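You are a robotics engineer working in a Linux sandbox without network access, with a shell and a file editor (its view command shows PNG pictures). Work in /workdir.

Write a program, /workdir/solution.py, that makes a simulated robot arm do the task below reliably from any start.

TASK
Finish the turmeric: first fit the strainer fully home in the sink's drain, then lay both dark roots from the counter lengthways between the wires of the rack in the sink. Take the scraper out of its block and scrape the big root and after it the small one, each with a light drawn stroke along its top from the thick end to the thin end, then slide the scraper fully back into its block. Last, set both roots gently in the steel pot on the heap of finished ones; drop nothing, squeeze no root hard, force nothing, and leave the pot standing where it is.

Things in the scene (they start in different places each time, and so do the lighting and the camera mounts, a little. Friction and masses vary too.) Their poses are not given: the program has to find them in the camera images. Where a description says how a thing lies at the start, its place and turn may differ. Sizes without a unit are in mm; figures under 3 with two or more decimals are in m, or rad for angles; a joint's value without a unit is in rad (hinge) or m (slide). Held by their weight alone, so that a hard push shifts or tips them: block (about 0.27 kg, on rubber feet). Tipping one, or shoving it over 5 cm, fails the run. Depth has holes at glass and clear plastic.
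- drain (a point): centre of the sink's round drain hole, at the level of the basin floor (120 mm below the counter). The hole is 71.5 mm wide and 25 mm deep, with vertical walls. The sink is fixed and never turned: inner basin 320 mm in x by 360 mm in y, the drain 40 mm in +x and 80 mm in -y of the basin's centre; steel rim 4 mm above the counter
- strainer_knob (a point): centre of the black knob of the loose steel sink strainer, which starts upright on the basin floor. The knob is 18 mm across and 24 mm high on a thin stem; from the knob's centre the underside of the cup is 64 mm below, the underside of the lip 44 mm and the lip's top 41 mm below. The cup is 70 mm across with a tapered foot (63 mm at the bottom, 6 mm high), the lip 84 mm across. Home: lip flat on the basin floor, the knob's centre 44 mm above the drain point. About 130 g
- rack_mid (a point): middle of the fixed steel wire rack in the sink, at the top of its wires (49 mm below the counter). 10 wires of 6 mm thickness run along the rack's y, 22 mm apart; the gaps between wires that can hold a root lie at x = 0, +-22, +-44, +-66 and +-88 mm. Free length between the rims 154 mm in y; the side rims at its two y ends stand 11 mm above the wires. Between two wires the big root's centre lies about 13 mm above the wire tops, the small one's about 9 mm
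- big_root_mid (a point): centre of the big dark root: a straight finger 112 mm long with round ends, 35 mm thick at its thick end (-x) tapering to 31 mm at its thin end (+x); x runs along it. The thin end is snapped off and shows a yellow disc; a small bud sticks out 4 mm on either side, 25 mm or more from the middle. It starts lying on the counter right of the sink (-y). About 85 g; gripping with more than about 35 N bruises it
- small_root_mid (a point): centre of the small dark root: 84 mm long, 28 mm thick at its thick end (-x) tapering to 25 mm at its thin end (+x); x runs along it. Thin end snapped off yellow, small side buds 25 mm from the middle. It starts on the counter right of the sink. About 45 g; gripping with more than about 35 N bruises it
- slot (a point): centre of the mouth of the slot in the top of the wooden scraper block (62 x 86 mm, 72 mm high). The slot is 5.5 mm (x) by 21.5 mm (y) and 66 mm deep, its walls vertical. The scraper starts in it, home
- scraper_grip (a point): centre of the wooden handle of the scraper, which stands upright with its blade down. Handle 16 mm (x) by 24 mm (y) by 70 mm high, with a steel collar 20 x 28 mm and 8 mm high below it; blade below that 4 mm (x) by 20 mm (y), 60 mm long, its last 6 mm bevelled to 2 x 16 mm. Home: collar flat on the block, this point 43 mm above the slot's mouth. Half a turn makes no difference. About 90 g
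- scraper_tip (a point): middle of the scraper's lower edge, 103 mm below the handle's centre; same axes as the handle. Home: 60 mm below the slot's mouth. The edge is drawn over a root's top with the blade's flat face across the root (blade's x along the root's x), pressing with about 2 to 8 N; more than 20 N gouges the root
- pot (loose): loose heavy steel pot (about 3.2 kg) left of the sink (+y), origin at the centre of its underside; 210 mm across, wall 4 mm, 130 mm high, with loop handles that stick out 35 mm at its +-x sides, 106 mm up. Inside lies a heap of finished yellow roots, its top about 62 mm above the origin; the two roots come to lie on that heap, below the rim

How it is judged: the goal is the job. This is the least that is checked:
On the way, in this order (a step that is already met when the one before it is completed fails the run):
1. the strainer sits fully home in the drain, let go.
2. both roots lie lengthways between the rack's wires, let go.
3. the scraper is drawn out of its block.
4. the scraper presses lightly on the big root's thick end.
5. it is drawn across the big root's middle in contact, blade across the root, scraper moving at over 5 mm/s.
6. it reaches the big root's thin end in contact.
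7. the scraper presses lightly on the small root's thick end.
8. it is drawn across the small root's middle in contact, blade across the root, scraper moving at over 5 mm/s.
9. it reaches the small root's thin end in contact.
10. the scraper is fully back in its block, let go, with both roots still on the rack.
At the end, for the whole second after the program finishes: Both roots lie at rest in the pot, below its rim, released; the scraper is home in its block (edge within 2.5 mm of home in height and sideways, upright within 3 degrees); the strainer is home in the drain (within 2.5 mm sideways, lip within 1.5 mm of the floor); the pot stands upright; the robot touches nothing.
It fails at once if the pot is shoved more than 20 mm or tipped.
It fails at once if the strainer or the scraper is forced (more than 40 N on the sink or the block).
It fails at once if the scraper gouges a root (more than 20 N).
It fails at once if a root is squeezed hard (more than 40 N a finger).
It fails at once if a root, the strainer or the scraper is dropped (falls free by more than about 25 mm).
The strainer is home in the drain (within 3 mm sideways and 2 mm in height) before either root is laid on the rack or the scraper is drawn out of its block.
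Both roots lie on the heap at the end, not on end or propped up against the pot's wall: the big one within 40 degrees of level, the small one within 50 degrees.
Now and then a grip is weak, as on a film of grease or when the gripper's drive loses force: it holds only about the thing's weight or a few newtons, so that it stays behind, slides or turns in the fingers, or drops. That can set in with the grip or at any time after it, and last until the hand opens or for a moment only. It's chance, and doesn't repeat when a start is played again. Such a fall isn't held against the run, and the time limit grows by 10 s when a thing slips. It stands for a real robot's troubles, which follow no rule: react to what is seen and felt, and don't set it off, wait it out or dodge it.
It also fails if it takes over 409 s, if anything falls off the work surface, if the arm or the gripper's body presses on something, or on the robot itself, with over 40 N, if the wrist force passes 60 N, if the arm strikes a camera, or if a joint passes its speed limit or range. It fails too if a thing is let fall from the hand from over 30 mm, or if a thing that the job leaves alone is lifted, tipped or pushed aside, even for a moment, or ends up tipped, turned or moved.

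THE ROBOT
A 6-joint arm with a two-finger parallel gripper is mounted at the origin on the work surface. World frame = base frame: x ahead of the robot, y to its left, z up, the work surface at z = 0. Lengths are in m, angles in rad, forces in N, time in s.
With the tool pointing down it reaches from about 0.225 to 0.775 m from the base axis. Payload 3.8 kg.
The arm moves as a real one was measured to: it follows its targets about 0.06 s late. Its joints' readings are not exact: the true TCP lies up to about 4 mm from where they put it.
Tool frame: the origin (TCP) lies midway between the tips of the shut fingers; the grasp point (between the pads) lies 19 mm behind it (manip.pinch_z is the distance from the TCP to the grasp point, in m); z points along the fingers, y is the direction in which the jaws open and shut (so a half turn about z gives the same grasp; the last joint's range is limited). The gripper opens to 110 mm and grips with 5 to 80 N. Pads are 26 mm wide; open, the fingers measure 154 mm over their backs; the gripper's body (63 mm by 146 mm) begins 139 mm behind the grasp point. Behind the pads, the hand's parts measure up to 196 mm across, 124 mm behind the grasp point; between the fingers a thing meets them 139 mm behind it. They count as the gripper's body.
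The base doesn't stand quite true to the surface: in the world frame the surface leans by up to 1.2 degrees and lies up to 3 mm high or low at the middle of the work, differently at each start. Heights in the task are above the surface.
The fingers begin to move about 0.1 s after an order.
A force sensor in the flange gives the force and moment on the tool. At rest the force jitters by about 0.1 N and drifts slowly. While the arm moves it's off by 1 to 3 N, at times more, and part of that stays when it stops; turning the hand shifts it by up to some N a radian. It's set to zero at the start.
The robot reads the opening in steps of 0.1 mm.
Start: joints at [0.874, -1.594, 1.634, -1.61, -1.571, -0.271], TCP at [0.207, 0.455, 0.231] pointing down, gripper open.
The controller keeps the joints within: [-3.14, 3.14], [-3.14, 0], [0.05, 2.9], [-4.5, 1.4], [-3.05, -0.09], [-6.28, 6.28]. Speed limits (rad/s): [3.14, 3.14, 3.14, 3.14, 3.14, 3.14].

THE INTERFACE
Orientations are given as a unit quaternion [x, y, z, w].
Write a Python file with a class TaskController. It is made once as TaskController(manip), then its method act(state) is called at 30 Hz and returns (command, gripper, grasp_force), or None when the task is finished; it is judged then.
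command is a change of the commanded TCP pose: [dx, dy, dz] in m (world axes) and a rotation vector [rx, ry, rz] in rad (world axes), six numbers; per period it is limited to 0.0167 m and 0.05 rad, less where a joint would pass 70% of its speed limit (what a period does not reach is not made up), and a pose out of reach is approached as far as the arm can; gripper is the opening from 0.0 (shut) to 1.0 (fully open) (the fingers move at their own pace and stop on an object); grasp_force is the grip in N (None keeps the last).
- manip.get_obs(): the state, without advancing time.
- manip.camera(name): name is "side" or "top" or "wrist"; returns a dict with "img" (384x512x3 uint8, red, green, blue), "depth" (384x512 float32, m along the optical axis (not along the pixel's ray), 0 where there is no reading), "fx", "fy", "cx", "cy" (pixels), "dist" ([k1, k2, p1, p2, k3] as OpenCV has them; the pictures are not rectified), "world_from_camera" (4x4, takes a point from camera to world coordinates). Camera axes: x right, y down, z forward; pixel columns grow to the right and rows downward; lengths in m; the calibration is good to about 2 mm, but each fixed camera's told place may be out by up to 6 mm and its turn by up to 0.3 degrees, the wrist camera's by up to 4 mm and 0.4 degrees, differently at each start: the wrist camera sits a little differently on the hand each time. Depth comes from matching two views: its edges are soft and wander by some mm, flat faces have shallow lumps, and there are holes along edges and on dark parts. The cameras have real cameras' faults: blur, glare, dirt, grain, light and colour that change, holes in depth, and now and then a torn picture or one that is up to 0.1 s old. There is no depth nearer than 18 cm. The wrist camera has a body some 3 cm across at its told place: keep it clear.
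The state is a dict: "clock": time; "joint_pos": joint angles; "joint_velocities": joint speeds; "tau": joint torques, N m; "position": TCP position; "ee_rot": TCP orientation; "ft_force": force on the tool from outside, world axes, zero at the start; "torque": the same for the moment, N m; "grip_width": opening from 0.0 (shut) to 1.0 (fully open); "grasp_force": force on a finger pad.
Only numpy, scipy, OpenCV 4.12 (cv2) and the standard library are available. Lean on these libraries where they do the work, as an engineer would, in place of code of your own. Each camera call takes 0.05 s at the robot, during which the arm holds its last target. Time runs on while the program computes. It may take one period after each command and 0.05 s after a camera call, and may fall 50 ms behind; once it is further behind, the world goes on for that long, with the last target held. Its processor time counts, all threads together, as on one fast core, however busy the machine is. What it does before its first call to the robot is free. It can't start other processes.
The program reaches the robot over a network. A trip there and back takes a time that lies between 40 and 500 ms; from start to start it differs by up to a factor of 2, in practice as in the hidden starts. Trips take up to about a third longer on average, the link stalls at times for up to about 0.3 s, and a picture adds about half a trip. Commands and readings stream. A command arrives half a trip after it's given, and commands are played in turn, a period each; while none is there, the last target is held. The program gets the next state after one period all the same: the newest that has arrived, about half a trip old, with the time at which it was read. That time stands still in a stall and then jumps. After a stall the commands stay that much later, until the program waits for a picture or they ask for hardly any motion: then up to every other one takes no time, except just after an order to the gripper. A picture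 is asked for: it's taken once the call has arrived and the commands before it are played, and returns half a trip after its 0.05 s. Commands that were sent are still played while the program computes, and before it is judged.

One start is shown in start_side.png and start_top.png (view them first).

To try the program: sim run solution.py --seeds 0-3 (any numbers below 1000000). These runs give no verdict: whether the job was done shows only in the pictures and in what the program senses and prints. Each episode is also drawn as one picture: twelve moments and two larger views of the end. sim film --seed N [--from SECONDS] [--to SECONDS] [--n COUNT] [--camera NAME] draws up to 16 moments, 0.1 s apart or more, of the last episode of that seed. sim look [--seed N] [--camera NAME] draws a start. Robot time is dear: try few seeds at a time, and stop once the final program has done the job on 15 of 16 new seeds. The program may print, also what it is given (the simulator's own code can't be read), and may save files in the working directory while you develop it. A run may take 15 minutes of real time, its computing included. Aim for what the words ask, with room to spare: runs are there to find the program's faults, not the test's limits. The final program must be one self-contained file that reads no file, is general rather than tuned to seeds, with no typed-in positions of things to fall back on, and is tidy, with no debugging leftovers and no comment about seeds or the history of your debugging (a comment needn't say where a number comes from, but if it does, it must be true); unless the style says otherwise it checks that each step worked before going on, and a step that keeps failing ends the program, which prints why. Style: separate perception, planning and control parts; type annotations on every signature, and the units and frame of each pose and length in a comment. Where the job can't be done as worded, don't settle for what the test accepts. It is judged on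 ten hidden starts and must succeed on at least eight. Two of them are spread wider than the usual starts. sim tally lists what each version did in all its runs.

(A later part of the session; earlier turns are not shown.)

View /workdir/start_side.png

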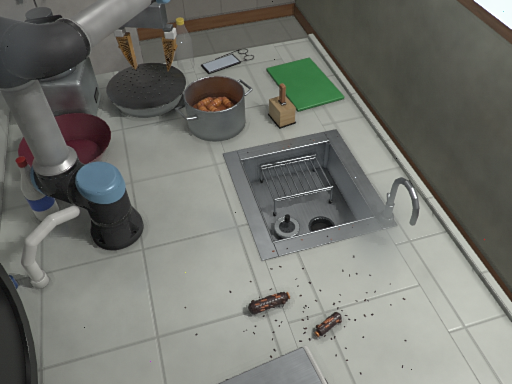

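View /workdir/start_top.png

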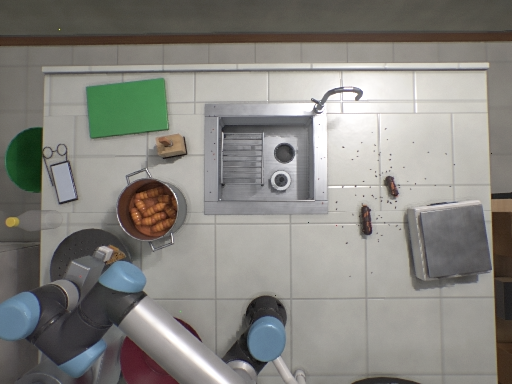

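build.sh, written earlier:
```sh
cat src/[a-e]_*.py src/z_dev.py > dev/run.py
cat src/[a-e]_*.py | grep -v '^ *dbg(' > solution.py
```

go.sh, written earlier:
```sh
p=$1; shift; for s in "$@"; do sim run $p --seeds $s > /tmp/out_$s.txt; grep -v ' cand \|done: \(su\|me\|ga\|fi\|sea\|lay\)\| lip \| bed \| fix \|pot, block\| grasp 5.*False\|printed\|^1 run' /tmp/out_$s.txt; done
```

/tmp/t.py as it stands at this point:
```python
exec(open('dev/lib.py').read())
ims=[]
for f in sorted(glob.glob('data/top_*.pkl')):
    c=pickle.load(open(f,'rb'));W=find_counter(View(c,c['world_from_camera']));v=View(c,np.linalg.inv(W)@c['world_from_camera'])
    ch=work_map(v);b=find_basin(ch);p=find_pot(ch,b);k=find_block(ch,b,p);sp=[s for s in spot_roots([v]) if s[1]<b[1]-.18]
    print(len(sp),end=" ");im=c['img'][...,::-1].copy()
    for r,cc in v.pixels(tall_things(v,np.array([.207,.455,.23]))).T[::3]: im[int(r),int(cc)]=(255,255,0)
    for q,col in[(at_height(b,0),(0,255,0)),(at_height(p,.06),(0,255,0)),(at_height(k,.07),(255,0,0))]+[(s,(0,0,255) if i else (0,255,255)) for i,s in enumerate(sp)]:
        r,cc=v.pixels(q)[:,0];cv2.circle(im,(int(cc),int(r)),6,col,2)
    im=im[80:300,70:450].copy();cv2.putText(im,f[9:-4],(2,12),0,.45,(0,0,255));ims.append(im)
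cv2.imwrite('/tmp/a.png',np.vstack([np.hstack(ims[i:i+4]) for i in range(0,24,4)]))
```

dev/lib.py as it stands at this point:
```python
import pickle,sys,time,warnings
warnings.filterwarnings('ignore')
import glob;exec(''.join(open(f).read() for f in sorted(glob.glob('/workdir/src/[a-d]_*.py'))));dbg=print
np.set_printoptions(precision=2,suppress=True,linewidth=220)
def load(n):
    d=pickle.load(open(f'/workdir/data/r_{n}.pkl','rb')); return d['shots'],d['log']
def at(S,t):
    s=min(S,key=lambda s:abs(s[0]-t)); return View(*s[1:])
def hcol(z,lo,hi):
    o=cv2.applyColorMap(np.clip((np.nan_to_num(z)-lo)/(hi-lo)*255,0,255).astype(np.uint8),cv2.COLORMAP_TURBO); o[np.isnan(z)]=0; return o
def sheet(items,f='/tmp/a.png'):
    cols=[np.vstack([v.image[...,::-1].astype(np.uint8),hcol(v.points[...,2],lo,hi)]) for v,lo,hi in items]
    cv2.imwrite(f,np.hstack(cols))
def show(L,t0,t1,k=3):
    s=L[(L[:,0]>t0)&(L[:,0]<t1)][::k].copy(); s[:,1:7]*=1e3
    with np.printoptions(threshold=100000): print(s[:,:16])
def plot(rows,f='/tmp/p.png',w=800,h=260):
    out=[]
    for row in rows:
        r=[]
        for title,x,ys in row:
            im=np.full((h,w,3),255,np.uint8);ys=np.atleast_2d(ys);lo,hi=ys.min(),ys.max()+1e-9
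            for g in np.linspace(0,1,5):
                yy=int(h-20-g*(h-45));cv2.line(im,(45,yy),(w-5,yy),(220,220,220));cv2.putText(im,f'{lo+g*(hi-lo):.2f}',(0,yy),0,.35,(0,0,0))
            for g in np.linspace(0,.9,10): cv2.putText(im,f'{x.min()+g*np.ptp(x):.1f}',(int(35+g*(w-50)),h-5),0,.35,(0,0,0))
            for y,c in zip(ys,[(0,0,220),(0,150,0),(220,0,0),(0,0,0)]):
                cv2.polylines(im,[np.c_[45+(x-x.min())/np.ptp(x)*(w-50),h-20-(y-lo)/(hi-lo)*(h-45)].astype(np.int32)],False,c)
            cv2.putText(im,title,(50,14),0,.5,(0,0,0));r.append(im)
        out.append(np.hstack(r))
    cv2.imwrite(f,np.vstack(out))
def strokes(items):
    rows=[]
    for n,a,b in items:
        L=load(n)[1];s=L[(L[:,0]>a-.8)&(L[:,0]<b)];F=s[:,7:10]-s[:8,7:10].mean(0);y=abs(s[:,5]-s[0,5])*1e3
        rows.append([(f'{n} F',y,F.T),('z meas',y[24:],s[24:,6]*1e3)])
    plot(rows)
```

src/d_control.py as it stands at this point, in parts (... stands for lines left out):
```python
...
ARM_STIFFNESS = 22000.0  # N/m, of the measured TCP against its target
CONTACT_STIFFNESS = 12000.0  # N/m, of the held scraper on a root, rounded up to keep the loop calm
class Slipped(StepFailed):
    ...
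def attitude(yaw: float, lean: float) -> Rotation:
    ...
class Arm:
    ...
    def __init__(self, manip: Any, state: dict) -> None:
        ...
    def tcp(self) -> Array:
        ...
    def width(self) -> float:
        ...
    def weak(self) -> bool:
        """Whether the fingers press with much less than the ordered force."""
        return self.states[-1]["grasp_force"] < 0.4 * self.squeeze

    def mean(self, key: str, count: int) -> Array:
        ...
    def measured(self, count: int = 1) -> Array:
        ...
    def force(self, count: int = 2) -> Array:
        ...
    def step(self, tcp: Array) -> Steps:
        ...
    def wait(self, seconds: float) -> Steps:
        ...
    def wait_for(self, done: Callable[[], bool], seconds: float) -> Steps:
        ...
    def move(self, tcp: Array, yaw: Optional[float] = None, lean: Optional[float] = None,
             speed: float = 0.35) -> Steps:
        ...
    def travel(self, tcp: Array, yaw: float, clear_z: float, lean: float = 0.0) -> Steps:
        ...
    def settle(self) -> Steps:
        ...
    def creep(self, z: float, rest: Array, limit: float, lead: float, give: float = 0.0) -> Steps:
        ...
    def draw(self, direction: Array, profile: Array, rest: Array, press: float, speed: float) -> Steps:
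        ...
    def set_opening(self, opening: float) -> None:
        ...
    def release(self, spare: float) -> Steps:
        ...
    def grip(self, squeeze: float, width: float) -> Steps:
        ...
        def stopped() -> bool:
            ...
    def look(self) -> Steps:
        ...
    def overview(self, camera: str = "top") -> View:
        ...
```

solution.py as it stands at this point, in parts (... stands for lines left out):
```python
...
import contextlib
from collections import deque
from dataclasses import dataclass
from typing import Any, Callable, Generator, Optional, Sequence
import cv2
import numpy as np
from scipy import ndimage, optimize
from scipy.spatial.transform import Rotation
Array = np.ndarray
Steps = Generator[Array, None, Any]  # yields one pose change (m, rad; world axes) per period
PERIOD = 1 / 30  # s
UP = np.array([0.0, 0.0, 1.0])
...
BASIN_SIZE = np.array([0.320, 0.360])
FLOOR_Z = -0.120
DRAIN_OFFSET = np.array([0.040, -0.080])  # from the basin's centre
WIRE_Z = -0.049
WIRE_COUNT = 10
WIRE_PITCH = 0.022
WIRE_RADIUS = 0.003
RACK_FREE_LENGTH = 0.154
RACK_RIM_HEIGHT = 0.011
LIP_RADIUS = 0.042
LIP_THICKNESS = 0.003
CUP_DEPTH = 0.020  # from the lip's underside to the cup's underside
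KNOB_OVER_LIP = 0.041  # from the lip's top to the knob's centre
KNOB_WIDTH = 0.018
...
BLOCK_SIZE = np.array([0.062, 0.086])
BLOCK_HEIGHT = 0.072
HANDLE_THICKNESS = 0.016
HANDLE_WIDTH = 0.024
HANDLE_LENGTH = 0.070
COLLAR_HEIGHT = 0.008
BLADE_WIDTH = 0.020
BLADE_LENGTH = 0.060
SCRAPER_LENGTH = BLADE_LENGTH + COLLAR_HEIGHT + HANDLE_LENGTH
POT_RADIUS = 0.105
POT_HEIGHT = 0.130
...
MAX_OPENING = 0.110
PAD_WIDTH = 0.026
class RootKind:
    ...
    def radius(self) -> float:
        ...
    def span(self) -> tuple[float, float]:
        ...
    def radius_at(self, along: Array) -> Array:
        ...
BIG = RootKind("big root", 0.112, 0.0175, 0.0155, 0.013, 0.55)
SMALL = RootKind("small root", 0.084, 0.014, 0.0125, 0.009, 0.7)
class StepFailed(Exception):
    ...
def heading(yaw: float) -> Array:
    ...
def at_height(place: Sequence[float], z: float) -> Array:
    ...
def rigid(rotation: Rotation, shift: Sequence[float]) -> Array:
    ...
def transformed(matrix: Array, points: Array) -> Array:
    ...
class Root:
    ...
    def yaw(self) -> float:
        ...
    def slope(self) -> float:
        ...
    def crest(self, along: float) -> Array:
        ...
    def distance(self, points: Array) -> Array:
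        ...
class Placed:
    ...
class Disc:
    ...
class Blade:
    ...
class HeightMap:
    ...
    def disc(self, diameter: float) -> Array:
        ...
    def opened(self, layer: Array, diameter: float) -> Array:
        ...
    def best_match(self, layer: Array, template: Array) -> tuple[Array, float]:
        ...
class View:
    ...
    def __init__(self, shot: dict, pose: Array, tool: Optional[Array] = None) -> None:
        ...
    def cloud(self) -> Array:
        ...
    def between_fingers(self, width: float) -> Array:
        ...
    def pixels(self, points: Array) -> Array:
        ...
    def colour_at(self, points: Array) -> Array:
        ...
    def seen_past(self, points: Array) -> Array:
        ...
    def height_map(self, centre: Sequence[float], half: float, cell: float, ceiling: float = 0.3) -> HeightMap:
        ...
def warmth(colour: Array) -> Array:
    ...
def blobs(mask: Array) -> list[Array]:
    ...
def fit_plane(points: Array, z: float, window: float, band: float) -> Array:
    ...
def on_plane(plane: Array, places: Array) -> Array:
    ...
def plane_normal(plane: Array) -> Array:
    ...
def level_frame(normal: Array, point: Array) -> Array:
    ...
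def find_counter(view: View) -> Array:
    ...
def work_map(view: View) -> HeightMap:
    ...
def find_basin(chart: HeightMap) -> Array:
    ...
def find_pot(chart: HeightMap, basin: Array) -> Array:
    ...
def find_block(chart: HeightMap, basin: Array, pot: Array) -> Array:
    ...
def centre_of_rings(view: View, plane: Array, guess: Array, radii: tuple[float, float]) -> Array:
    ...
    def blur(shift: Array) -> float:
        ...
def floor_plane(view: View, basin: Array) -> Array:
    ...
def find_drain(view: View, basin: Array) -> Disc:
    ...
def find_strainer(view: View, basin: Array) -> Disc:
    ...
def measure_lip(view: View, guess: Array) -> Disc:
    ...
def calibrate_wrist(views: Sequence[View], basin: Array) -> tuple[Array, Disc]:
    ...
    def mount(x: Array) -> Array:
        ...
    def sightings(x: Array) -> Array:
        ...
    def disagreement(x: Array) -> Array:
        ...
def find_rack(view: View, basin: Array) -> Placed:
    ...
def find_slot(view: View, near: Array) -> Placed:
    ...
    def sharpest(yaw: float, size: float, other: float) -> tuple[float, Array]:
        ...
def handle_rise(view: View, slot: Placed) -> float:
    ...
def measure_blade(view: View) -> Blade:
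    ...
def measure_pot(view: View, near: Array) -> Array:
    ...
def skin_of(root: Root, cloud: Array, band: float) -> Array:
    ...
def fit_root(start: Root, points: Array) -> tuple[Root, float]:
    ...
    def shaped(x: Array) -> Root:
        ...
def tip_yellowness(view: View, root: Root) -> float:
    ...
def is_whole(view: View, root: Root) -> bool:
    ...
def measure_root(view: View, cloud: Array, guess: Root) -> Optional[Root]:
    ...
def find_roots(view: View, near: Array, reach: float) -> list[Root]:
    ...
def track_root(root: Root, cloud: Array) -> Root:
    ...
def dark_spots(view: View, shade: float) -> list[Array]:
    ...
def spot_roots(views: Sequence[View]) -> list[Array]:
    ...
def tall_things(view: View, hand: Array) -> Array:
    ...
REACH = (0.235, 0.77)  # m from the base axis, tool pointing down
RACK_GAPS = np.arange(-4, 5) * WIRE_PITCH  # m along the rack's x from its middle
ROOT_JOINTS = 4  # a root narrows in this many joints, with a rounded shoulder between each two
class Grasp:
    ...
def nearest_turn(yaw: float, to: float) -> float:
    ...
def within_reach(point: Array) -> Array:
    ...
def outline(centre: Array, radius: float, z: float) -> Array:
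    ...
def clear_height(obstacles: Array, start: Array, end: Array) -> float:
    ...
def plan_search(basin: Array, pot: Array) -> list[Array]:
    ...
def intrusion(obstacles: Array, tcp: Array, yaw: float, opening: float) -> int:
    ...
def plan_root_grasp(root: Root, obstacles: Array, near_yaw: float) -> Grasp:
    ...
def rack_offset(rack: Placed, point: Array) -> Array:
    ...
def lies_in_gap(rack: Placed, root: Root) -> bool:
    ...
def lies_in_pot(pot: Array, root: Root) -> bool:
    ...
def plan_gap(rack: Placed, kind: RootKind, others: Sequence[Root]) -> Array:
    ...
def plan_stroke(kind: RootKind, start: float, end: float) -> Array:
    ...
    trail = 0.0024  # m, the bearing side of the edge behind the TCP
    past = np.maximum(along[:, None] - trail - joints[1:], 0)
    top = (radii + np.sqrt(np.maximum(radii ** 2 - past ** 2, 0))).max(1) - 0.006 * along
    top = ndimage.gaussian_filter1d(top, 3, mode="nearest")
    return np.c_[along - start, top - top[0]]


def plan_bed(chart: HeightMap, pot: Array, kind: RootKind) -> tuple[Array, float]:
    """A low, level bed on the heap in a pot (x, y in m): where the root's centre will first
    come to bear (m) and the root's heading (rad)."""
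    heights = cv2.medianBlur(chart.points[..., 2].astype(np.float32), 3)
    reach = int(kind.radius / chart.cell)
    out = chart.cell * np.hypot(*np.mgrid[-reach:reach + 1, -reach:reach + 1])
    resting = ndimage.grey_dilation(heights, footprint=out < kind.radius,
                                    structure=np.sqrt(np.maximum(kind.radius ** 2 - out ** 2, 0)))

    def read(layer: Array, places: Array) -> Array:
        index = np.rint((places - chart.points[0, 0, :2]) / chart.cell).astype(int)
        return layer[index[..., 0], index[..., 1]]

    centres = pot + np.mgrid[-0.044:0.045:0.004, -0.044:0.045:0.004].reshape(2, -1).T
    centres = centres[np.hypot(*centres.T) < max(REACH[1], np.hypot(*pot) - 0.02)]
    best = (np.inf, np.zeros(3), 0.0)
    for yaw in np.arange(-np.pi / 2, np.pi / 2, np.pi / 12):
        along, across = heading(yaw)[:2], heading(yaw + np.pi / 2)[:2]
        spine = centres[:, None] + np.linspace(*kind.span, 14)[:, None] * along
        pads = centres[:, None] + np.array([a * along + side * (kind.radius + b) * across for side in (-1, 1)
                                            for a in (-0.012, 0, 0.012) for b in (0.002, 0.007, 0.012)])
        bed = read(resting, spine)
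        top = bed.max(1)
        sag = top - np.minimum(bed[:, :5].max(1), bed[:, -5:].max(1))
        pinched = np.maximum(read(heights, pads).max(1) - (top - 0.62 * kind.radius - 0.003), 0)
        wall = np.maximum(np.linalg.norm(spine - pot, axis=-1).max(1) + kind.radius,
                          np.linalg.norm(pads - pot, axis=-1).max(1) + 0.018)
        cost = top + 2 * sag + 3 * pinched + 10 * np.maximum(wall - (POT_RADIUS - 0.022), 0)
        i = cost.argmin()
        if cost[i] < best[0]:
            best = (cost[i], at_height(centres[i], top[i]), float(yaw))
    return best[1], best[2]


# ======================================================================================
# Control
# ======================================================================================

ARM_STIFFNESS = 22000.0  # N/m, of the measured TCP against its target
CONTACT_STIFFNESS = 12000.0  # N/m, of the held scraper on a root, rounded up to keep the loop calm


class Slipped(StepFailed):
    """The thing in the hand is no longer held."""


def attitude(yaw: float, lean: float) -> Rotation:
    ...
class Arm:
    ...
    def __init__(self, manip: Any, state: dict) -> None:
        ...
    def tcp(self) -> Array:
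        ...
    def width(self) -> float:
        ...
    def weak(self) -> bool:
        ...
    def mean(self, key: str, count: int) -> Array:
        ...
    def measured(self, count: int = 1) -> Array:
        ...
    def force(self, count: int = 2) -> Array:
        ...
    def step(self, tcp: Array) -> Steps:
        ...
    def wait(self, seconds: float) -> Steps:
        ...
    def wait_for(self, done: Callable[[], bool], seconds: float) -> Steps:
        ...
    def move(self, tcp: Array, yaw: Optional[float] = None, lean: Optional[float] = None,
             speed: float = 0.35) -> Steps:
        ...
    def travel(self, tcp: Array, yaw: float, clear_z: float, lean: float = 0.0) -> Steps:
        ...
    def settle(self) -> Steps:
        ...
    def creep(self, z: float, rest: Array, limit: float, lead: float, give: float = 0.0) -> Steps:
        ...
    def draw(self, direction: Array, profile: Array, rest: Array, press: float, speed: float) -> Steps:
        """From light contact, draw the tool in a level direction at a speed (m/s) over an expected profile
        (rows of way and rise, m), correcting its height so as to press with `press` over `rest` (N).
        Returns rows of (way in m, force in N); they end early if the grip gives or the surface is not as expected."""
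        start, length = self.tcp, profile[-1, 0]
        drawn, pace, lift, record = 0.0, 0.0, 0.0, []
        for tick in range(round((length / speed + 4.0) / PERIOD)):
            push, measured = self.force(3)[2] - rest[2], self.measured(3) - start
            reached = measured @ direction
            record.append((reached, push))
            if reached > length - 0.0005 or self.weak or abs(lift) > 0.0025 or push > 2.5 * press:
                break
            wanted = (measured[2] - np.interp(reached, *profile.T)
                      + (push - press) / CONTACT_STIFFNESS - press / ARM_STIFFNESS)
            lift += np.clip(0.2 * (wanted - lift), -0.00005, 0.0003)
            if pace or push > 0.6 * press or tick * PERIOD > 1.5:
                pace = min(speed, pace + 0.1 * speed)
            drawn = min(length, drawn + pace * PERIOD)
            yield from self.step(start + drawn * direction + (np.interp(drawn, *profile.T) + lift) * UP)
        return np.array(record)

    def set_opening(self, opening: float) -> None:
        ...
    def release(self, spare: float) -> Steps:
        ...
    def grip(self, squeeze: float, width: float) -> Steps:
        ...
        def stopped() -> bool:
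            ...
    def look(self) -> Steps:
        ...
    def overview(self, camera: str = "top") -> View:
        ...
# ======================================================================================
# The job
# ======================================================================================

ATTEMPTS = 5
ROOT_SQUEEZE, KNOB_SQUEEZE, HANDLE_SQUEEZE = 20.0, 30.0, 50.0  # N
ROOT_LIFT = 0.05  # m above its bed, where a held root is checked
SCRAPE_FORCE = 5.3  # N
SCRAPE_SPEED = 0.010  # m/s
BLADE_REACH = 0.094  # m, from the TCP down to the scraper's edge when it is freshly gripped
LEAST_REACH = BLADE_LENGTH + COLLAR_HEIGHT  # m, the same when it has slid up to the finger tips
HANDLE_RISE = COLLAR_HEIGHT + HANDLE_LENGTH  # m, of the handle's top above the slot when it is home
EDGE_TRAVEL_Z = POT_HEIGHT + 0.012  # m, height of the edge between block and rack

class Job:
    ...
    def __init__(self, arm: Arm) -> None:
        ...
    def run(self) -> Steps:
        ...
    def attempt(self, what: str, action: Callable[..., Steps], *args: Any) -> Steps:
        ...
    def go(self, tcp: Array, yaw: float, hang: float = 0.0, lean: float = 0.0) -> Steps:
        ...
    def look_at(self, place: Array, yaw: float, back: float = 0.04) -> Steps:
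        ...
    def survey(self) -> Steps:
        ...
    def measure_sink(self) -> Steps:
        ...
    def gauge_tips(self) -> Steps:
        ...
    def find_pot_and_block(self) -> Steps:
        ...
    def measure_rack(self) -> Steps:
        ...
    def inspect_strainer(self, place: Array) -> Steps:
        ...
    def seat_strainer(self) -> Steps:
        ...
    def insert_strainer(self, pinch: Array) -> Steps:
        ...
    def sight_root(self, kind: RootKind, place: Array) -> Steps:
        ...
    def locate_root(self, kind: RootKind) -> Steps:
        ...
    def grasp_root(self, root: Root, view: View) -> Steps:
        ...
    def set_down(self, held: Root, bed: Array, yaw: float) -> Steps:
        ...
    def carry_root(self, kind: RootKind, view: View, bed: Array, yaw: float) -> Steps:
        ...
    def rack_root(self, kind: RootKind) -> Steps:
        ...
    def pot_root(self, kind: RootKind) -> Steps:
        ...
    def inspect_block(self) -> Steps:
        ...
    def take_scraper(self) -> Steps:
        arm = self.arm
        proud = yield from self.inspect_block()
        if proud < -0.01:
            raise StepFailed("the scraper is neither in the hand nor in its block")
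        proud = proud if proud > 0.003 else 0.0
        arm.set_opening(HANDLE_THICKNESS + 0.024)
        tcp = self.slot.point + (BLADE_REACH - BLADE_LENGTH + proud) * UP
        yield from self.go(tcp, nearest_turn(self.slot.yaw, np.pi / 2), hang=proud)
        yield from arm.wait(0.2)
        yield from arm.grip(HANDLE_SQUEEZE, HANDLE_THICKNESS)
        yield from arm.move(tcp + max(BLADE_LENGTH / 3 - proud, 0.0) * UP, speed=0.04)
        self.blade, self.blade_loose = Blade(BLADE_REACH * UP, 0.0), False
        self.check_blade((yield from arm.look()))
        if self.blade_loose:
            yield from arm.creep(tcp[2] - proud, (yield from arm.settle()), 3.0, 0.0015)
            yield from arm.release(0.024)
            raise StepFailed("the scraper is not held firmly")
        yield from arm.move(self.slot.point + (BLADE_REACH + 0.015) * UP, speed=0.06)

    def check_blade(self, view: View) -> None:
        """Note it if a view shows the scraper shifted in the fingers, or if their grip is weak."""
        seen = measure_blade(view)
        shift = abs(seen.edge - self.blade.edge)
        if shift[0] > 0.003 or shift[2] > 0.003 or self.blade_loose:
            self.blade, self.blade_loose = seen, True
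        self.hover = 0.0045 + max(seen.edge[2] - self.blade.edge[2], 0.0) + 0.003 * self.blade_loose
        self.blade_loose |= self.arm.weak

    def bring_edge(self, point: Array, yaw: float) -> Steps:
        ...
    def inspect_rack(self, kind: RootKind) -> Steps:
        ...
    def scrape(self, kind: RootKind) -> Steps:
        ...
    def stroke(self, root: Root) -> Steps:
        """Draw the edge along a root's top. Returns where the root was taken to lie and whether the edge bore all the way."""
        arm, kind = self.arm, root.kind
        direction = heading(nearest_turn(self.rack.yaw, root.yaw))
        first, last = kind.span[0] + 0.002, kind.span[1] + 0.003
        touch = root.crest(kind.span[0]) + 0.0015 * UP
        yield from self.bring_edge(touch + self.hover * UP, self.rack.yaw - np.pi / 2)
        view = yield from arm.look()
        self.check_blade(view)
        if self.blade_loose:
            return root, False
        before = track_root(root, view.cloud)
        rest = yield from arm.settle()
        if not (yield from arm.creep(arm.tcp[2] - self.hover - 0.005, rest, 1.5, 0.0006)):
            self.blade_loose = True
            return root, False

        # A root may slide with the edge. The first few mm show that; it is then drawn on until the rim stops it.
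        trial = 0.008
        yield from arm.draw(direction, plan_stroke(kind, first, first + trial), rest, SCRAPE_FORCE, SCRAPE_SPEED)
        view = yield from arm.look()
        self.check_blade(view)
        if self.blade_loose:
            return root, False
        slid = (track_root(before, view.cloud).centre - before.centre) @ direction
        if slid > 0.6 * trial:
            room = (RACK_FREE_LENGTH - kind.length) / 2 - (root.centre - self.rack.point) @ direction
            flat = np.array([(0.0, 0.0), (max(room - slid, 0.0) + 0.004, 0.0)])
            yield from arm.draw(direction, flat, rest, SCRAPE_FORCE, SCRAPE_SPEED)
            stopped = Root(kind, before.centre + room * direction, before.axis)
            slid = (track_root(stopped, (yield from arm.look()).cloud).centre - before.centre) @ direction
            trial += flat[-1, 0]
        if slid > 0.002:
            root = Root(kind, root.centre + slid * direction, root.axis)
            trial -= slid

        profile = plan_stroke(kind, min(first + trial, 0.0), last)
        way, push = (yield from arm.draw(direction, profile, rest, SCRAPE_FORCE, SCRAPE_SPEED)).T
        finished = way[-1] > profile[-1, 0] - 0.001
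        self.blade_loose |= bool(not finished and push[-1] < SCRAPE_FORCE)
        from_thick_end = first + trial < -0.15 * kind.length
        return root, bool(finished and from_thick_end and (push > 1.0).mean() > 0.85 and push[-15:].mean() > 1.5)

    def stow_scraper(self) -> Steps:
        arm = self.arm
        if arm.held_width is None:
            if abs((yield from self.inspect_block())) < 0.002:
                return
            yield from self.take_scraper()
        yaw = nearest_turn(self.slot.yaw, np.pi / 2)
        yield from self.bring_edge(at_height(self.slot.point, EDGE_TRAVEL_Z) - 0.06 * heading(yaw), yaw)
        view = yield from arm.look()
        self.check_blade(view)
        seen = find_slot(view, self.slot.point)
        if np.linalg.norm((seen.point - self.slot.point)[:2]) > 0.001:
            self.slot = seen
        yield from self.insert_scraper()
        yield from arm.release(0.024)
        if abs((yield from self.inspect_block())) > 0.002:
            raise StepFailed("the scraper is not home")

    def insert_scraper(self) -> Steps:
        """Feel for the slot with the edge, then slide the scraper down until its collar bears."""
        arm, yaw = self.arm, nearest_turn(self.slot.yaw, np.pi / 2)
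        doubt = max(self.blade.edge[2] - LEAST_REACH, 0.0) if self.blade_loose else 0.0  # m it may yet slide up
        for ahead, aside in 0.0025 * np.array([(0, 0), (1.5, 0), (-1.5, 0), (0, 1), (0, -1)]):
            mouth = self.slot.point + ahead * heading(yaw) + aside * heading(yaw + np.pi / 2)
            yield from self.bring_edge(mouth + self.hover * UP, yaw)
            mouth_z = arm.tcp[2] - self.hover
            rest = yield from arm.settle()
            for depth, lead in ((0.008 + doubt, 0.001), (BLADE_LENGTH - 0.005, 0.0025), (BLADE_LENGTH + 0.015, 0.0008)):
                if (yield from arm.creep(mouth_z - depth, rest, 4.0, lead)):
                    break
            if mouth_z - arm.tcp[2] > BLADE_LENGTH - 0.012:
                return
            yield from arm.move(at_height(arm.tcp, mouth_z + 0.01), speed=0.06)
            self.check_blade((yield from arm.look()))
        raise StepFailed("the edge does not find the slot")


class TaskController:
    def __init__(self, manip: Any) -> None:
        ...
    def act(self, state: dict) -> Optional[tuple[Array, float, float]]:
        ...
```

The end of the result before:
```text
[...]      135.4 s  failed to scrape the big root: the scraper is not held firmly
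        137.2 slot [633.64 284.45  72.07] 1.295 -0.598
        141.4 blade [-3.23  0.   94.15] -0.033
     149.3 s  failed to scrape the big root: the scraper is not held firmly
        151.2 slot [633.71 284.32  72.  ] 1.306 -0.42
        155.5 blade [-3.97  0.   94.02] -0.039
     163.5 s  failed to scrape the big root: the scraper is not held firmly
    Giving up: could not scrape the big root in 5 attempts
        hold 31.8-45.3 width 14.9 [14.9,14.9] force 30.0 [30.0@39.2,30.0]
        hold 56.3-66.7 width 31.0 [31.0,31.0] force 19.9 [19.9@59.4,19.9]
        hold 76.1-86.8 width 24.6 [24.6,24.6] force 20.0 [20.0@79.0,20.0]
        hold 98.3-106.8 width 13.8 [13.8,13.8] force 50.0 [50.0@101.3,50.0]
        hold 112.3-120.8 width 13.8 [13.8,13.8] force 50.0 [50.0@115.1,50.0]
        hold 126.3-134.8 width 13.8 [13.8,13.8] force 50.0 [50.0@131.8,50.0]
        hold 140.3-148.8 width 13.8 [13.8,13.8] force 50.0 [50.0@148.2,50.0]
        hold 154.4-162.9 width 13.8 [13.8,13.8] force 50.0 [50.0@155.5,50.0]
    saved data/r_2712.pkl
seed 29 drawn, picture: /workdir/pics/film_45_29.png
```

```bash
cd /workdir; grep 'cand\|rack \[' /tmp/out_11.txt | cut -c1-110; python3 -c "
exec(open('dev/lib.py').read())
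S,L=load(83742);print([round(float(s[0]),1) for s in S])
r=find_roots(at(S,108.8),np.array([.47,.09,0]),.05)[0]
b=track_root(r,at(S,110.6).cloud);print(b.centre*1e3)
print(track_root(Root(BIG,b.centre+.02*r.axis,b.axis),at(S,120).cloud).centre*1e3)
strokes([(83742,114.2,128.1),(83742,139,147.6)])
sheet([(at(S,t),-.08,0) for t in (108.8,120,129.7)])
p=cv2.imread('/tmp/p.png');cv2.imwrite('/tmp/a.png',np.vstack([cv2.resize(p,(1536,520)),cv2.imread('/tmp/a.png')]))
"
```

View /tmp/a.png

```text
        44.4 rack [-84.47 166.4   70.34] 88.25
        47.1 cand big root [ 438.52 -369.79   16.69] [-0.7  -0.72 -0.01] 0.689 -2.755
        47.1 cand small root [ 305.56 -343.26   13.26] [ 0.14 -0.99  0.01] 0.781 3.734
        61.9 cand big root [468.66  91.54 -37.96] [-0.03 -1.   -0.01] 0.734 -3.498
        64.9 cand small root [ 306.86 -344.24   12.59] [ 0.15 -0.99 -0.01] 0.764 3.712
        80.1 cand small root [556.81  90.82 -41.12] [-0.05 -1.   -0.  ] 0.762 -3.009
        80.1 cand big root [468.6   91.44 -37.11] [-0.04 -1.   -0.02] 0.692 -4.234
        81.7 cand small root [556.71  90.29 -41.82] [-0.07 -1.   -0.01] 0.741 -4.164
        81.7 cand big root [468.56  92.39 -37.9 ] [-0.03 -1.   -0.01] 0.746 -2.85
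        108.8 cand big root [468.12  92.26 -38.63] [-0.03 -1.   -0.02] 0.712 3.611
        129.7 cand big root [467.88  69.55 -38.67] [-0.02 -1.   -0.02] 0.835 -3.777
        133.4 cand small root [555.89  89.46 -41.78] [-0.06 -1.   -0.03] 0.807 3.631
        149.2 cand small root [555.88  89.69 -41.94] [-0.06 -1.   -0.02] 0.946 -2.987
        182.4 cand big root [467.95  69.67 -37.87] [-0.03 -1.   -0.01] 0.77 -3.44
        182.4 cand small root [556.73  89.88 -41.77] [-0.07 -1.   -0.01] 0.726 -4.017
        199.3 cand big root [455.67 487.26  72.4 ] [-0.97 -0.26  0.01] 0.78 -0.919
        205.7 cand small root [556.66  90.09 -41.18] [-0.05 -1.   -0.01] 0.731 2.576
        222.1 cand small root [461.97 431.95  70.15] [0.69 0.72 0.07] 0.883 0.724
        222.1 cand big root [454.25 487.39  72.25] [-0.96 -0.27  0.01] 0.724 -1.063
        225.1 cand small root [463.04 431.79  70.41] [-0.69 -0.72 -0.  ] 0.778 -0.725
        225.1 cand big root [454.89 487.22  72.45] [-0.97 -0.26  0.01] 0.743 -0.897
[0.4, 0.4, 0.4, 7.9, 12.5, 13.8, 15.8, 22.4, 24.6, 29.9, 42.7, 44.4, 47.1, 54.0, 61.9, 64.9, 73.1, 80.1, 81.7, 84.5, 85.3, 89.4, 98.4, 102.6, 108.8, 110.6, 116.6, 119.7, 129.7, 133.4, 135.4, 141.5, 149.2, 152.7, 176.1, 177.8, 182.4, 190.8, 199.3, 201.2, 205.7, 214.3, 222.1, 223.6, 225.1]
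cand big root [468.11  92.57 -38.59] [-0.03 -1.   -0.02] 0.7469712325576077 -3.7622941158245413
[468.45  91.15 -38.16]
[467.18  69.73 -37.88]
```

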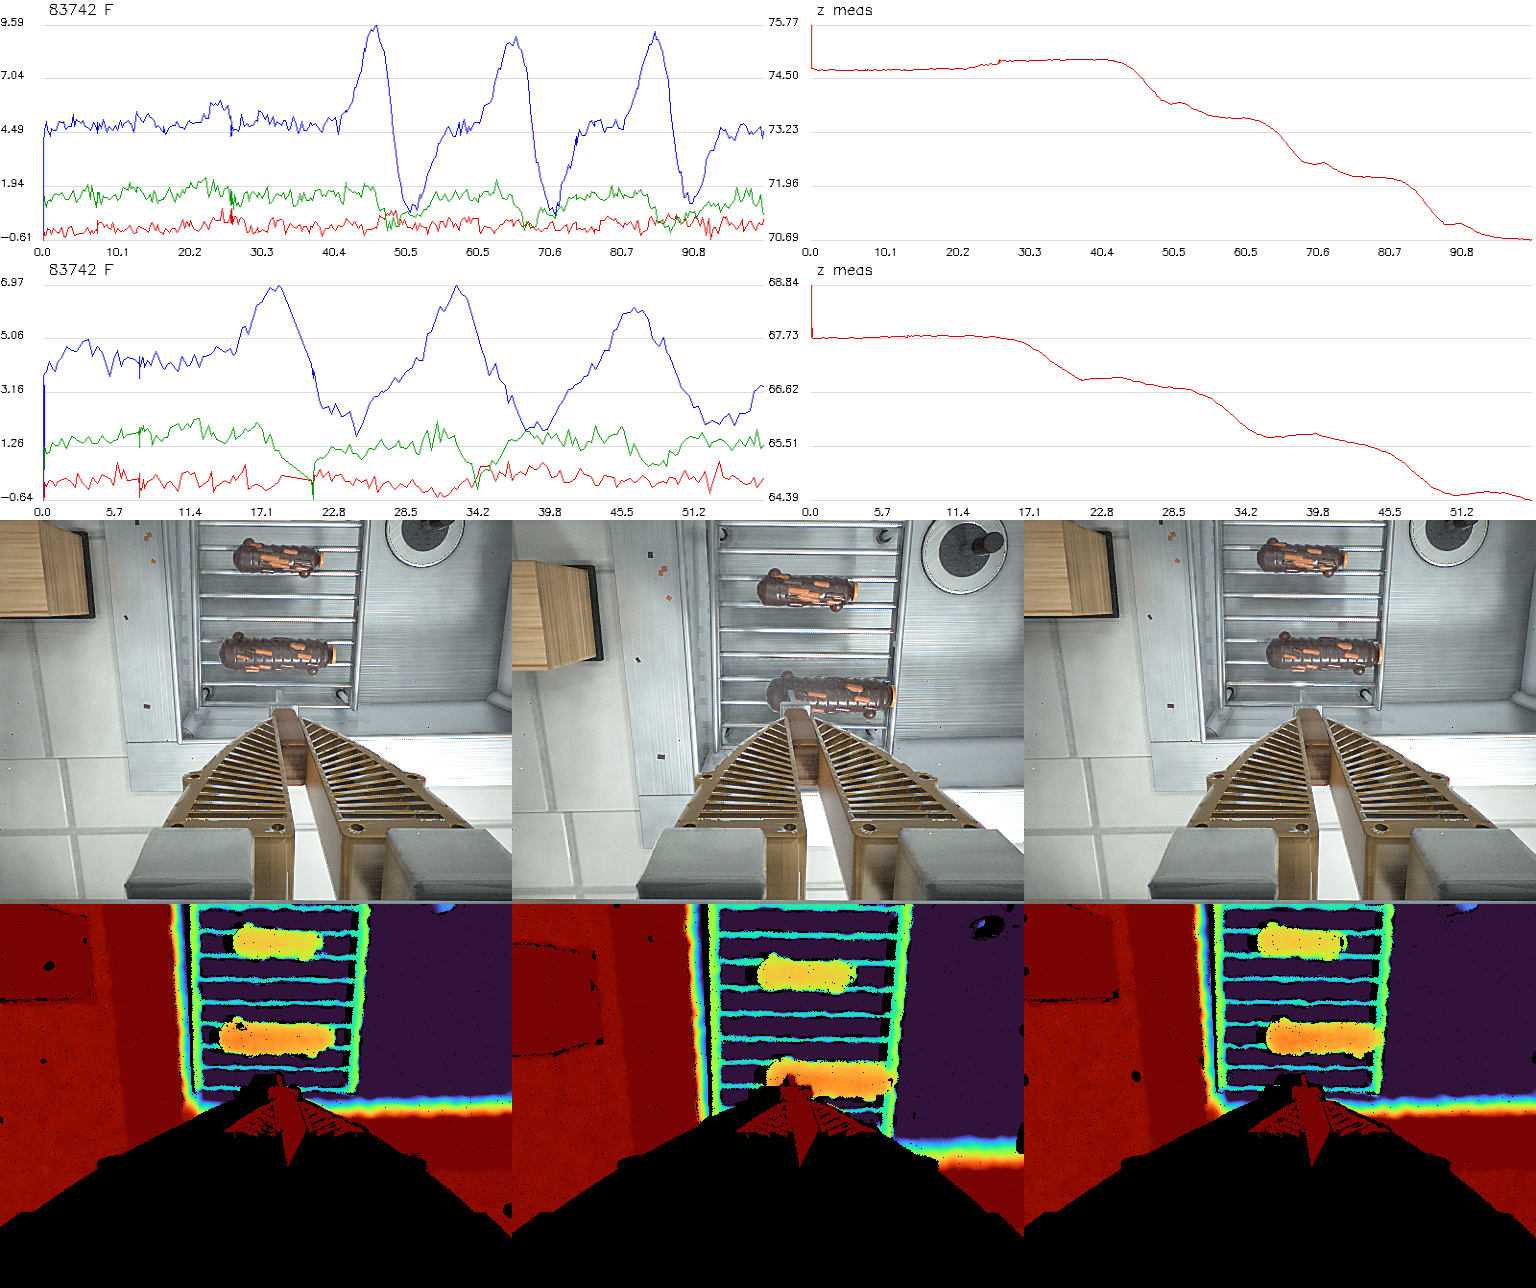

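```bash
cd /workdir; cat > /tmp/e.py <<'EOF'
exec(open('dev/ed.py').read())
sub(C,'def plan_bed(','''def profile_lag(profile: Array, felt: Array) -> float:
    """How much further on (m) a surface is felt than a profile expects it; both are rows of (way, rise) in m."""
    lags = np.arange(-0.003, 0.0031, 0.0001)
    misfit = felt[:, 1:] - np.interp(felt[:, :1] - lags, *profile.T)
    trend = np.c_[felt[:, 0], np.ones(len(felt))]
    misfit -= trend @ np.linalg.lstsq(trend, misfit, rcond=None)[0]
    return float(lags[((misfit ** 2).sum(0) + 0.05 * lags ** 2).argmin()])


def plan_bed(''')
between(D,'        drawn, pace, lift, record','        return np.array(record)','''        drawn = pace = lift = lag = 0.0
        record, felt = [], []
        for tick in range(round((length / speed + 4.0) / PERIOD)):
            push, measured = self.force(3)[2] - rest[2], self.measured(3) - start
            reached, surface = measured @ direction, measured[2] + (push - press) / CONTACT_STIFFNESS
            record.append((reached, push))
            if reached > length - 0.0005 or self.weak or abs(lift) > 0.0025 or push > 2.5 * press:
                break
            if push > 1.0 and reached > 0.001:
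                felt.append((reached, surface))
            if len(felt) > 20:
                lag += np.clip(profile_lag(profile, np.array(felt)) - lag, -0.0001, 0.0001)
            wanted = surface - np.interp(reached - lag, *profile.T) - press / ARM_STIFFNESS
            lift += np.clip(0.15 * (wanted - lift), -0.00005, 0.0003)
            if pace or push > 0.6 * press or tick * PERIOD > 1.5:
                pace = min(speed, pace + 0.1 * speed)
            drawn = min(length, drawn + pace * PERIOD)
            yield from self.step(start + drawn * direction + (np.interp(drawn - lag, *profile.T) + lift) * UP)
        dbg("lag, lift", lag * 1e3, lift * 1e3)
''')
sub(D,'12000.0  # N/m, of the held scraper on a root, rounded up to keep the loop calm','10000.0  # N/m, of the held scraper on a root')
sub(E,'SCRAPE_FORCE = 5.3','SCRAPE_FORCE = 5.0')
sub(E,'''        self.check_blade((yield from arm.look()))
        if self.blade_loose:
            yield from arm.creep(''','''        if measure_blade((yield from arm.look())).edge[2] > BLADE_REACH + 0.004 or arm.weak:
            yield from arm.creep(''')
sub(E,'shift[0] > 0.003 or shift[2] > 0.003','shift[0] > 0.0035 or shift[2] > 0.004')
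between(E,'        slid = (track_root(before, view.cloud)','    def stow_scraper','''        slid = (track_root(before, view.cloud).centre - before.centre) @ direction
        dbg("slid", slid * 1e3)
        if slid > 0.6 * trial:
            room = (RACK_FREE_LENGTH - kind.length) / 2 - (root.centre - self.rack.point) @ direction
            flat = np.array([(0.0, 0.0), (max(room - slid, 0.0) + 0.004, 0.0)])
            yield from arm.draw(direction, flat, rest, SCRAPE_FORCE, SCRAPE_SPEED)
            stopped = Root(kind, root.centre + room * direction, root.axis)
            slid = (track_root(stopped, (yield from arm.look()).cloud).centre - root.centre) @ direction
        if slid > 0.002:
            root = Root(kind, root.centre + slid * direction, root.axis)

        along = (arm.tcp - root.centre) @ direction
        if along > -0.15 * kind.length:
            return root, False
        profile = plan_stroke(kind, along, last)
        way, push = (yield from arm.draw(direction, profile, rest, SCRAPE_FORCE, SCRAPE_SPEED)).T
        dbg("stroke", push.min(), push.max(), np.round(push[::8], 1))
        finished = way[-1] > profile[-1, 0] - 0.001
        self.blade_loose |= bool(not finished and push[-1] < SCRAPE_FORCE)
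        at_middle = push[abs(way + along) < 0.005]
        return root, bool(finished and (push > 1.0).mean() > 0.85 and min(at_middle.mean(), push[-15:].mean()) > 1.5)

''')
sub(E,'touch = root.crest(kind.span[0]) + 0.0015 * UP','touch = root.crest(first) + 0.0015 * UP  # the first joint stands a little proud of an even taper')
EOF
python3 /tmp/e.py; sed -i 's/\\| bed /\\| bed \\| blade /' dev/go.sh; sh build.sh && sh dev/go.sh dev/run.py 29 25; grep -h blade /tmp/out_29.txt /tmp/out_25.txt | awk '{printf "%s ", $0}' | tr -s ' '
```

```text
seed 29: ran (223.79 s, 3.84 s of it while the program computed)
  peaks (forces smoothed over 0.04 s; joint_speed as a share of its limit): {'wrist_N': 7.97, 'joint_speed': 0.52}
        25.5 gauge -1.889 -2.11
        45.4 seated [ 0.13 -0.32  1.04] -0.002 0.158
        49.6 rack [-65.62 166.11  70.42] 89.75
        66.7 set down -0.444 [0.12 0.18 0.44] 0.0
        69.0 racked [-43.26   0.23  12.  ]
        86.9 set down 0.58 [ 0.74 -1.29  0.8 ] 0.0
        89.2 racked [45.18  1.88  8.87]
      91.0 s  done: see that the big root is still on the rack
        95.3 slot [633.47 284.57  71.99] 1.307 -0.332
        112.0 touch -0.071
        113.4 lag, lift 0.0 -0.481
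        113.7 slid 0.43
        122.1 lag, lift -0.0 0.046
        122.1 stroke 3.508 5.054 [4.  4.  4.3 4.3 4.1 4.3 4.4 4.6 4.6 3.6 4.1 3.9 4.  4.5 4.5 4.4 3.8 4.4 4.5 4.3 4.7 4.  4.2 4.  4.7 4.8 4.3 3.9 3.7 3.9]
     123.6 s  done: scrape the big root
        134.2 touch -0.422
        135.8 lag, lift 0.0 -0.657
        136.1 slid 0.741
        142.2 lag, lift -1.4 -0.591
        142.2 stroke 1.74 5.015 [4.2 4.  4.2 3.9 3.8 3.  1.8 4.7 4.5 3.7 3.8 3.2 3.5 3.4 3.4 3.7 3.5 3.9 3.8 3.  2.8 2.7]
     143.7 s  done: scrape the small root
        146.9 slot moved [-0.25  0.11 -0.32] -0.002
        168.9 inserted 60.081 [-0.86 -0.85  4.96]
        171.2 slot [633.55 284.32  72.02] 1.305 -0.471
     171.2 s  done: put the scraper back
        190.8 set down -0.036 [-0.38 -0.43  0.34] 0.0
     193.9 s  done: set the big root in the pot
        200.0 grasp 42.5 1.539 False
        214.8 set down 0.014 [ 1.23 -0.03  0.7 ] 0.459
     217.8 s  done: set the small root in the pot
     221.0 s  done: see that the big root still lies on the heap
        hold 31.7-45.4 width 14.9 [14.9,14.9] force 30.0 [30.0@32.6,30.0]
        hold 56.4-66.7 width 31.0 [31.0,31.0] force 19.9 [19.9@59.3,19.9]
        hold 76.4-86.9 width 24.6 [24.6,24.6] force 20.0 [20.0@79.3,20.0]
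        hold 98.4-168.9 width 13.8 [13.8,13.8] force 50.0 [50.0@103.2,50.0]
        hold 180.4-190.8 width 31.0 [31.0,31.0] force 19.9 [19.9@190.5,19.9]
        hold 203.3-214.8 width 24.6 [24.6,24.6] force 20.0 [20.0@214.8,20.0]
    saved data/r_2712.pkl
seed 29 drawn, picture: /workdir/pics/film_46_29.png
seed 25: ran (232.47 s, 3.22 s of it while the program computed)
  peaks (forces smoothed over 0.04 s; joint_speed as a share of its limit): {'wrist_N': 8.52, 'joint_speed': 0.57}
        24.5 gauge -1.864 -0.34
        44.3 seated [-0.   -0.    1.14] 0.003 0.094
        48.5 rack [-57.61 165.31  70.4 ] 92.5
        64.5 set down -0.517 [0.17 0.08 0.67] 0.0
        66.8 racked [-43.39   1.08  12.04]
        81.8 set down 0.937 [ 0.03 -0.36  0.78] 0.0
        84.1 racked [44.47  0.85  8.91]
      85.7 s  done: see that the big root is still on the rack
        89.9 slot [532.66 349.87  71.3 ] 1.64 -0.661
     102.2 s  failed to scrape the big root: the scraper is not held firmly
        104.0 slot [532.63 349.41  71.25] 1.641 -0.563
        121.0 touch 0.024
        122.6 lag, lift 0.0 -0.482
        122.9 slid 0.805
        131.2 lag, lift 1.0 0.147
        131.2 stroke 3.38 6.19 [4.4 4.3 4.2 4.4 4.4 4.4 4.3 4.5 5.9 4.6 3.7 4.4 4.3 4.2 4.6 4.4 4.3 4.6 4.  4.3 4.7 4.4 3.9 4.2 3.4 4.3 4.7 4.2 3.9 4. ]
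     132.7 s  done: scrape the big root
        142.9 touch 0.205
        144.5 lag, lift 0.0 -0.531
        144.7 slid 0.363
        150.8 lag, lift 1.3 -0.15
        150.8 stroke 2.911 6.169 [4.3 4.2 3.8 3.9 3.8 4.8 6.  4.2 3.3 3.7 3.7 4.  3.6 4.  4.3 4.1 3.9 3.7 3.7 3.5 3.8]
     152.3 s  done: scrape the small root
        156.0 slot moved [-0.05  0.36 -0.35] 0.005
        177.8 inserted 60.059 [-1.58 -0.05  4.44]
        180.2 slot [532.75 349.7   71.34] 1.643 -0.834
     180.2 s  done: put the scraper back
        200.1 set down -0.138 [-1.16 -1.13  0.34] 0.0
     202.9 s  done: set the big root in the pot
        223.1 set down -0.153 [-0.76 -0.61  1.03] 0.0
     226.6 s  done: set the small root in the pot
     229.8 s  done: see that the big root still lies on the heap
        hold 30.8-44.3 width 14.9 [14.9,14.9] force 30.0 [30.0@35.7,30.0]
        hold 53.8-64.5 width 31.0 [31.0,31.0] force 19.9 [19.9@56.5,19.9]
        hold 72.5-81.8 width 24.6 [24.6,24.6] force 20.0 [20.0@74.9,20.0]
        hold 93.0-101.7 width 14.5 [14.5,15.0] force 26.5 [19.2@99.2,26.5]
        hold 107.2-177.8 width 13.7 [13.7,13.7] force 50.0 [50.0@154.9,50.0]
        hold 189.3-200.1 width 30.7 [30.7,30.7] force 19.9 [19.9@200.1,19.9]
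        hold 212.3-223.1 width 24.2 [24.2,24.2] force 20.0 [20.0@215.3,20.0]
    saved data/r_5609.pkl
seed 25 drawn, picture: /workdir/pics/film_47_25.png
 105.4 blade [-0.35 0. 93.93] -0.012 107.3 blade [-1.4 0. 93.97] -0.016 113.7 blade [-1.52 0. 93.96] -0.019 123.6 blade [-0.72 0. 94.01] -0.012 127.5 blade [-0.81 0. 94.05] -0.016 129.4 blade [-1.98 0. 94.01] -0.021 136.1 blade [-0.08 0. 94.13] -0.007 143.7 blade [-0.91 0. 93.95] -0.016 146.9 blade [-0.76 0. 93.96] -0.011 114.6 blade [-0.72 0. 94.01] -0.011 116.5 blade [-0.46 0. 94.18] -0.009 122.9 blade [-0.6 0. 94. ] -0.012 132.7 blade [-0.75 0. 93.96] -0.012 136.6 blade [ 0.39 0. 93.97] -0.002 138.6 blade [-1.62 0. 94.07] -0.018 144.7 blade [ 0.05 0. 93.88] -0.004 152.3 blade [-0.88 0. 94.04] -0.014 156.0 blade [-1.47 0. 94.06] -0.018
```

```bash
cd /workdir; sed -i 's/< 0.4 \* self.squeeze/< 0.75 * self.squeeze/; s/press with much less than the ordered force/press with clearly less than the ordered force/' src/d_control.py
cat > dev/injA.py <<'E'
_I = {"n": 0, "left": 0}
def inject(c, st, out):
    a = c.arm; p = a.tcp; w = a.held_width
    conds = [lambda: a.squeeze == 30 and p[0] > 0.575,
             lambda: w > 0.028 and p[1] > -0.28,
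             lambda: 0.02 < w < 0.028 and p[1] > -0.14,
             lambda: w > 0.028 and p[1] > 0.2,
             lambda: 0.02 < w < 0.028 and p[1] > 0.0 and p[2] > 0.12]
    if w is not None and _I["left"] <= -60 and _I["n"] < len(conds) and conds[_I["n"]]():
        _I["n"] += 1; _I["left"] = 9; _I["w"] = w; dbg("INJECT", _I["n"], p * 1e3)
    _I["left"] -= 1
    return (out[0], (_I["w"] + 0.008) / .11, out[2]) if _I["left"] > 0 else out
E
cat > dev/injB.py <<'E'
_I = {"n": 0, "left": 0}
def inject(c, st, out):
    a = c.arm; p = a.tcp; w = a.held_width
    if a.squeeze != 50 or w is None:
        if _I["n"] == 2: _I["n"] = 3
        return out
    if _I["n"] == 0 and p[1] < 0.17:
        _I["n"] = 1; _I["left"] = 3; dbg("INJECT slide")
    if _I["n"] == 1 and p[1] < 0.15 and p[2] < 0.0672 and _I["left"] < -900:
        _I["n"] = 2; dbg("INJECT weak")
    _I["left"] -= 1
    if _I["n"] == 2: return out[0], out[1], 5.0
    return (out[0], 0.0175 / .11, out[2]) if _I["left"] > 0 else out
E
sh build.sh; cat dev/run.py dev/injA.py > dev/runA.py; cat dev/run.py dev/injB.py > dev/runB.py; sed -i 's/\\| blade /\\| blade \\| lag, \\| touch \\| gauge \\| slot \\[/' dev/go.sh; sh dev/go.sh dev/runA.py 10 | cut -c1-130;  sh dev/go.sh dev/runB.py 28 | cut -c1-130; grep blade /tmp/out_28.txt
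```

```text
seed 10: stopped at 306.46 s: the program stopped with an error, or used up its computing time (306.46 s, 13.2 s of it while the p
  peaks (forces smoothed over 0.04 s; joint_speed as a share of its limit): {'wrist_N': 7.2, 'joint_speed': 0.43}
    Traceback (most recent call last):
      File "/workdir/dev/runA.py", line 1564, in act
        print("saved", name); pickle.dump({"shots": _D["shots"], "log": L}, open(name, "wb"))
                              ~~~~~~~~~~~^^^^^^^^^^^^^^^^^^^^^^^^^^^^^^^^^^^^^^^^^^^^^^^^^^^^
    OSError: [Errno 27] File too large
        30.0 INJECT 1 [576.68 -94.44 -66.69]
        43.0 seated [1.43 0.22 1.2 ] 0.015 8.59
        47.1 rack [-74.55 170.56  70.63] 90.75
        53.6 INJECT 2 [ 603.98 -277.88   65.  ]
      54.3 s  failed to lay the big root on the rack: it slipped from the fingers
        57.7 grasp 43.0 0.275 True
        82.5 set down -1.44 [-0.23 -0.95  0.1 ] 0.0
        84.6 racked [-43.42   1.04  11.07]
        96.6 INJECT 3 [ 490.23 -131.52   65.  ]
      97.3 s  failed to lay the small root on the rack: it slipped from the fingers
     150.1 s  failed to lay the small root on the rack: it is nowhere to be seen
     202.0 s  failed to lay the small root on the rack: it is nowhere to be seen
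     253.8 s  failed to lay the small root on the rack: it is nowhere to be seen
     305.9 s  failed to lay the small root on the rack: it is nowhere to be seen
    Giving up: could not lay the small root on the rack in 5 attempts
        hold 29.1-43.0 width 14.9 [14.9,22.8] force 30.0 [0.0@30.4,30.0]
        hold 52.1-54.3 width 31.0 [22.1,39.0] force 19.9 [0.0@54.0,19.9]
        hold 72.6-82.5 width 30.7 [30.7,30.7] force 20.0 [20.0@74.7,20.0]
        hold 94.2-97.3 width 24.7 [11.2,32.7] force 20.0 [0.0@97.0,20.0]
    saved data/r_25630.pkl
seed 10 drawn, picture: /workdir/pics/film_48_10.png
seed 28: stopped at 320.61 s: the program stopped with an error, or used up its computing time (320.61 s, 3.52 s of it while the p
  peaks (forces smoothed over 0.04 s; joint_speed as a share of its limit): {'wrist_N': 7.46, 'joint_speed': 0.51}
    Traceback (most recent call last):
      File "/workdir/dev/runB.py", line 1564, in act
        print("saved", name); pickle.dump({"shots": _D["shots"], "log": L}, open(name, "wb"))
                              ~~~~~~~~~~~^^^^^^^^^^^^^^^^^^^^^^^^^^^^^^^^^^^^^^^^^^^^^^^^^^^^
    OSError: [Errno 27] File too large
        41.8 seated [ 0.22 -0.03 -0.02] -0.0 1.392
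        45.9 rack [-74.15 173.    70.76] 91.75
        60.9 set down -1.942 [-0.05  0.38 -0.06] 0.0
        63.1 racked [-43.57   0.73  10.83]
        78.1 set down -0.768 [0.96 0.19 0.41] 0.0
        80.3 racked [44.85  1.65  7.63]
      81.8 s  done: see that the big root is still on the rack
        93.1 INJECT slide
      95.6 s  failed to scrape the big root: the scraper is not held firmly
        99.0 slot moved [-0.38  0.05  0.05] 0.002
        106.1 inserted 3.032 [-0.52  0.32  4.32]
        135.7 inserted 55.079 [-0.13  0.04  3.95]
        156.8 slid 0.483
        164.8 stroke 3.507 5.763 [4.2 4.3 4.3 4.4 4.5 4.4 4.4 5.6 5.3 4.  4.2 4.6 4.4 4.5 4.3 4.6 4.2 4.9 4.4 4.2 4.3 4.7 4.5 3.5 
     166.4 s  done: scrape the big root
        179.0 slid -0.663
        180.5 INJECT weak
        180.7 stroke 1.982 4.176 [3.8 3.8 4.1 4.  3.5 2.3]
     182.2 s  failed to scrape the small root: the edge did not bear lightly from end to end
        185.6 slot moved [-0.22 -0.16 -0.15] -0.001
        216.5 inserted 61.662 [-1.02  1.08  4.79]
        238.2 slid 1.052
        244.4 stroke 2.79 4.071 [3.7 3.7 3.8 3.7 3.6 3.8 3.5 3.4 3.4 3.8 4.  3.7 3.2 3.5 3.3 3.7 3.6 3.2 3.5 3.6 3.  2.9]
     245.9 s  done: scrape the small root
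        249.2 slot moved [-0.11 -0.02 -0.12] -0.004
        268.9 inserted 60.075 [-1.58 -0.55  4.94]
     271.1 s  done: put the scraper back
        290.6 set down -1.887 [ 0.51 -0.28 -0.24] 0.0
     294.1 s  done: set the big root in the pot
        299.5 grasp 42.5 1.556 False
        313.1 set down -0.56 [ 0.65 -0.67  0.31] 0.397
     316.3 s  done: set the small root in the pot
     319.6 s  done: see that the big root still lies on the heap
        hold 28.8-41.8 width 14.9 [14.9,14.9] force 30.0 [30.0@41.8,30.0]
        hold 50.9-60.9 width 30.9 [30.9,30.9] force 20.0 [20.0@53.1,20.0]
        hold 68.6-78.1 width 24.6 [24.6,24.6] force 20.0 [20.0@70.8,20.0]
        hold 88.6-135.7 width 13.8 [13.8,16.6] force 50.0 [0.0@93.5,50.0]
        hold 141.7-216.5 width 13.8 [13.8,15.6] force 50.0 [5.0@193.2,50.0]
        hold 222.6-268.9 width 13.7 [13.7,13.7] force 50.0 [50.0@227.3,50.0]
        hold 279.8-290.6 width 30.6 [30.6,30.6] force 20.0 [20.0@290.6,20.0]
        hold 302.6-313.1 width 24.2 [24.2,24.2] force 20.0 [20.0@305.6,20.0]
    saved data/r_98730.pkl
seed 28 drawn, picture: /workdir/pics/film_49_28.png
        95.6 blade [ -4.47   0.   104.02] -0.036
        99.0 blade [ -4.19   0.   104.07] -0.035
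        106.8 blade [ -5.64   0.   104.1 ] -0.046
        148.7 blade [-1.08  0.   95.46] -0.011
        150.4 blade [-1.22  0.   95.47] -0.011
        156.8 blade [-1.91  0.   95.5 ] -0.022
        166.4 blade [-1.36  0.   95.37] -0.017
        170.1 blade [-0.85  0.   95.53] -0.011
        172.0 blade [-0.7   0.   95.52] -0.005
        179.0 blade [-2.13  0.   95.5 ] -0.022
        182.2 blade [-3.64  0.   99.87] -0.032
        185.6 blade [-3.78  0.   99.89] -0.032
        229.6 blade [-0.3   0.   95.29] -0.005
        231.5 blade [-0.83  0.   95.42] -0.011
        238.2 blade [-1.95  0.   95.38] -0.021
        245.9 blade [-3.24  0.   95.52] -0.031
        249.2 blade [-1.97  0.   95.38] -0.018
```

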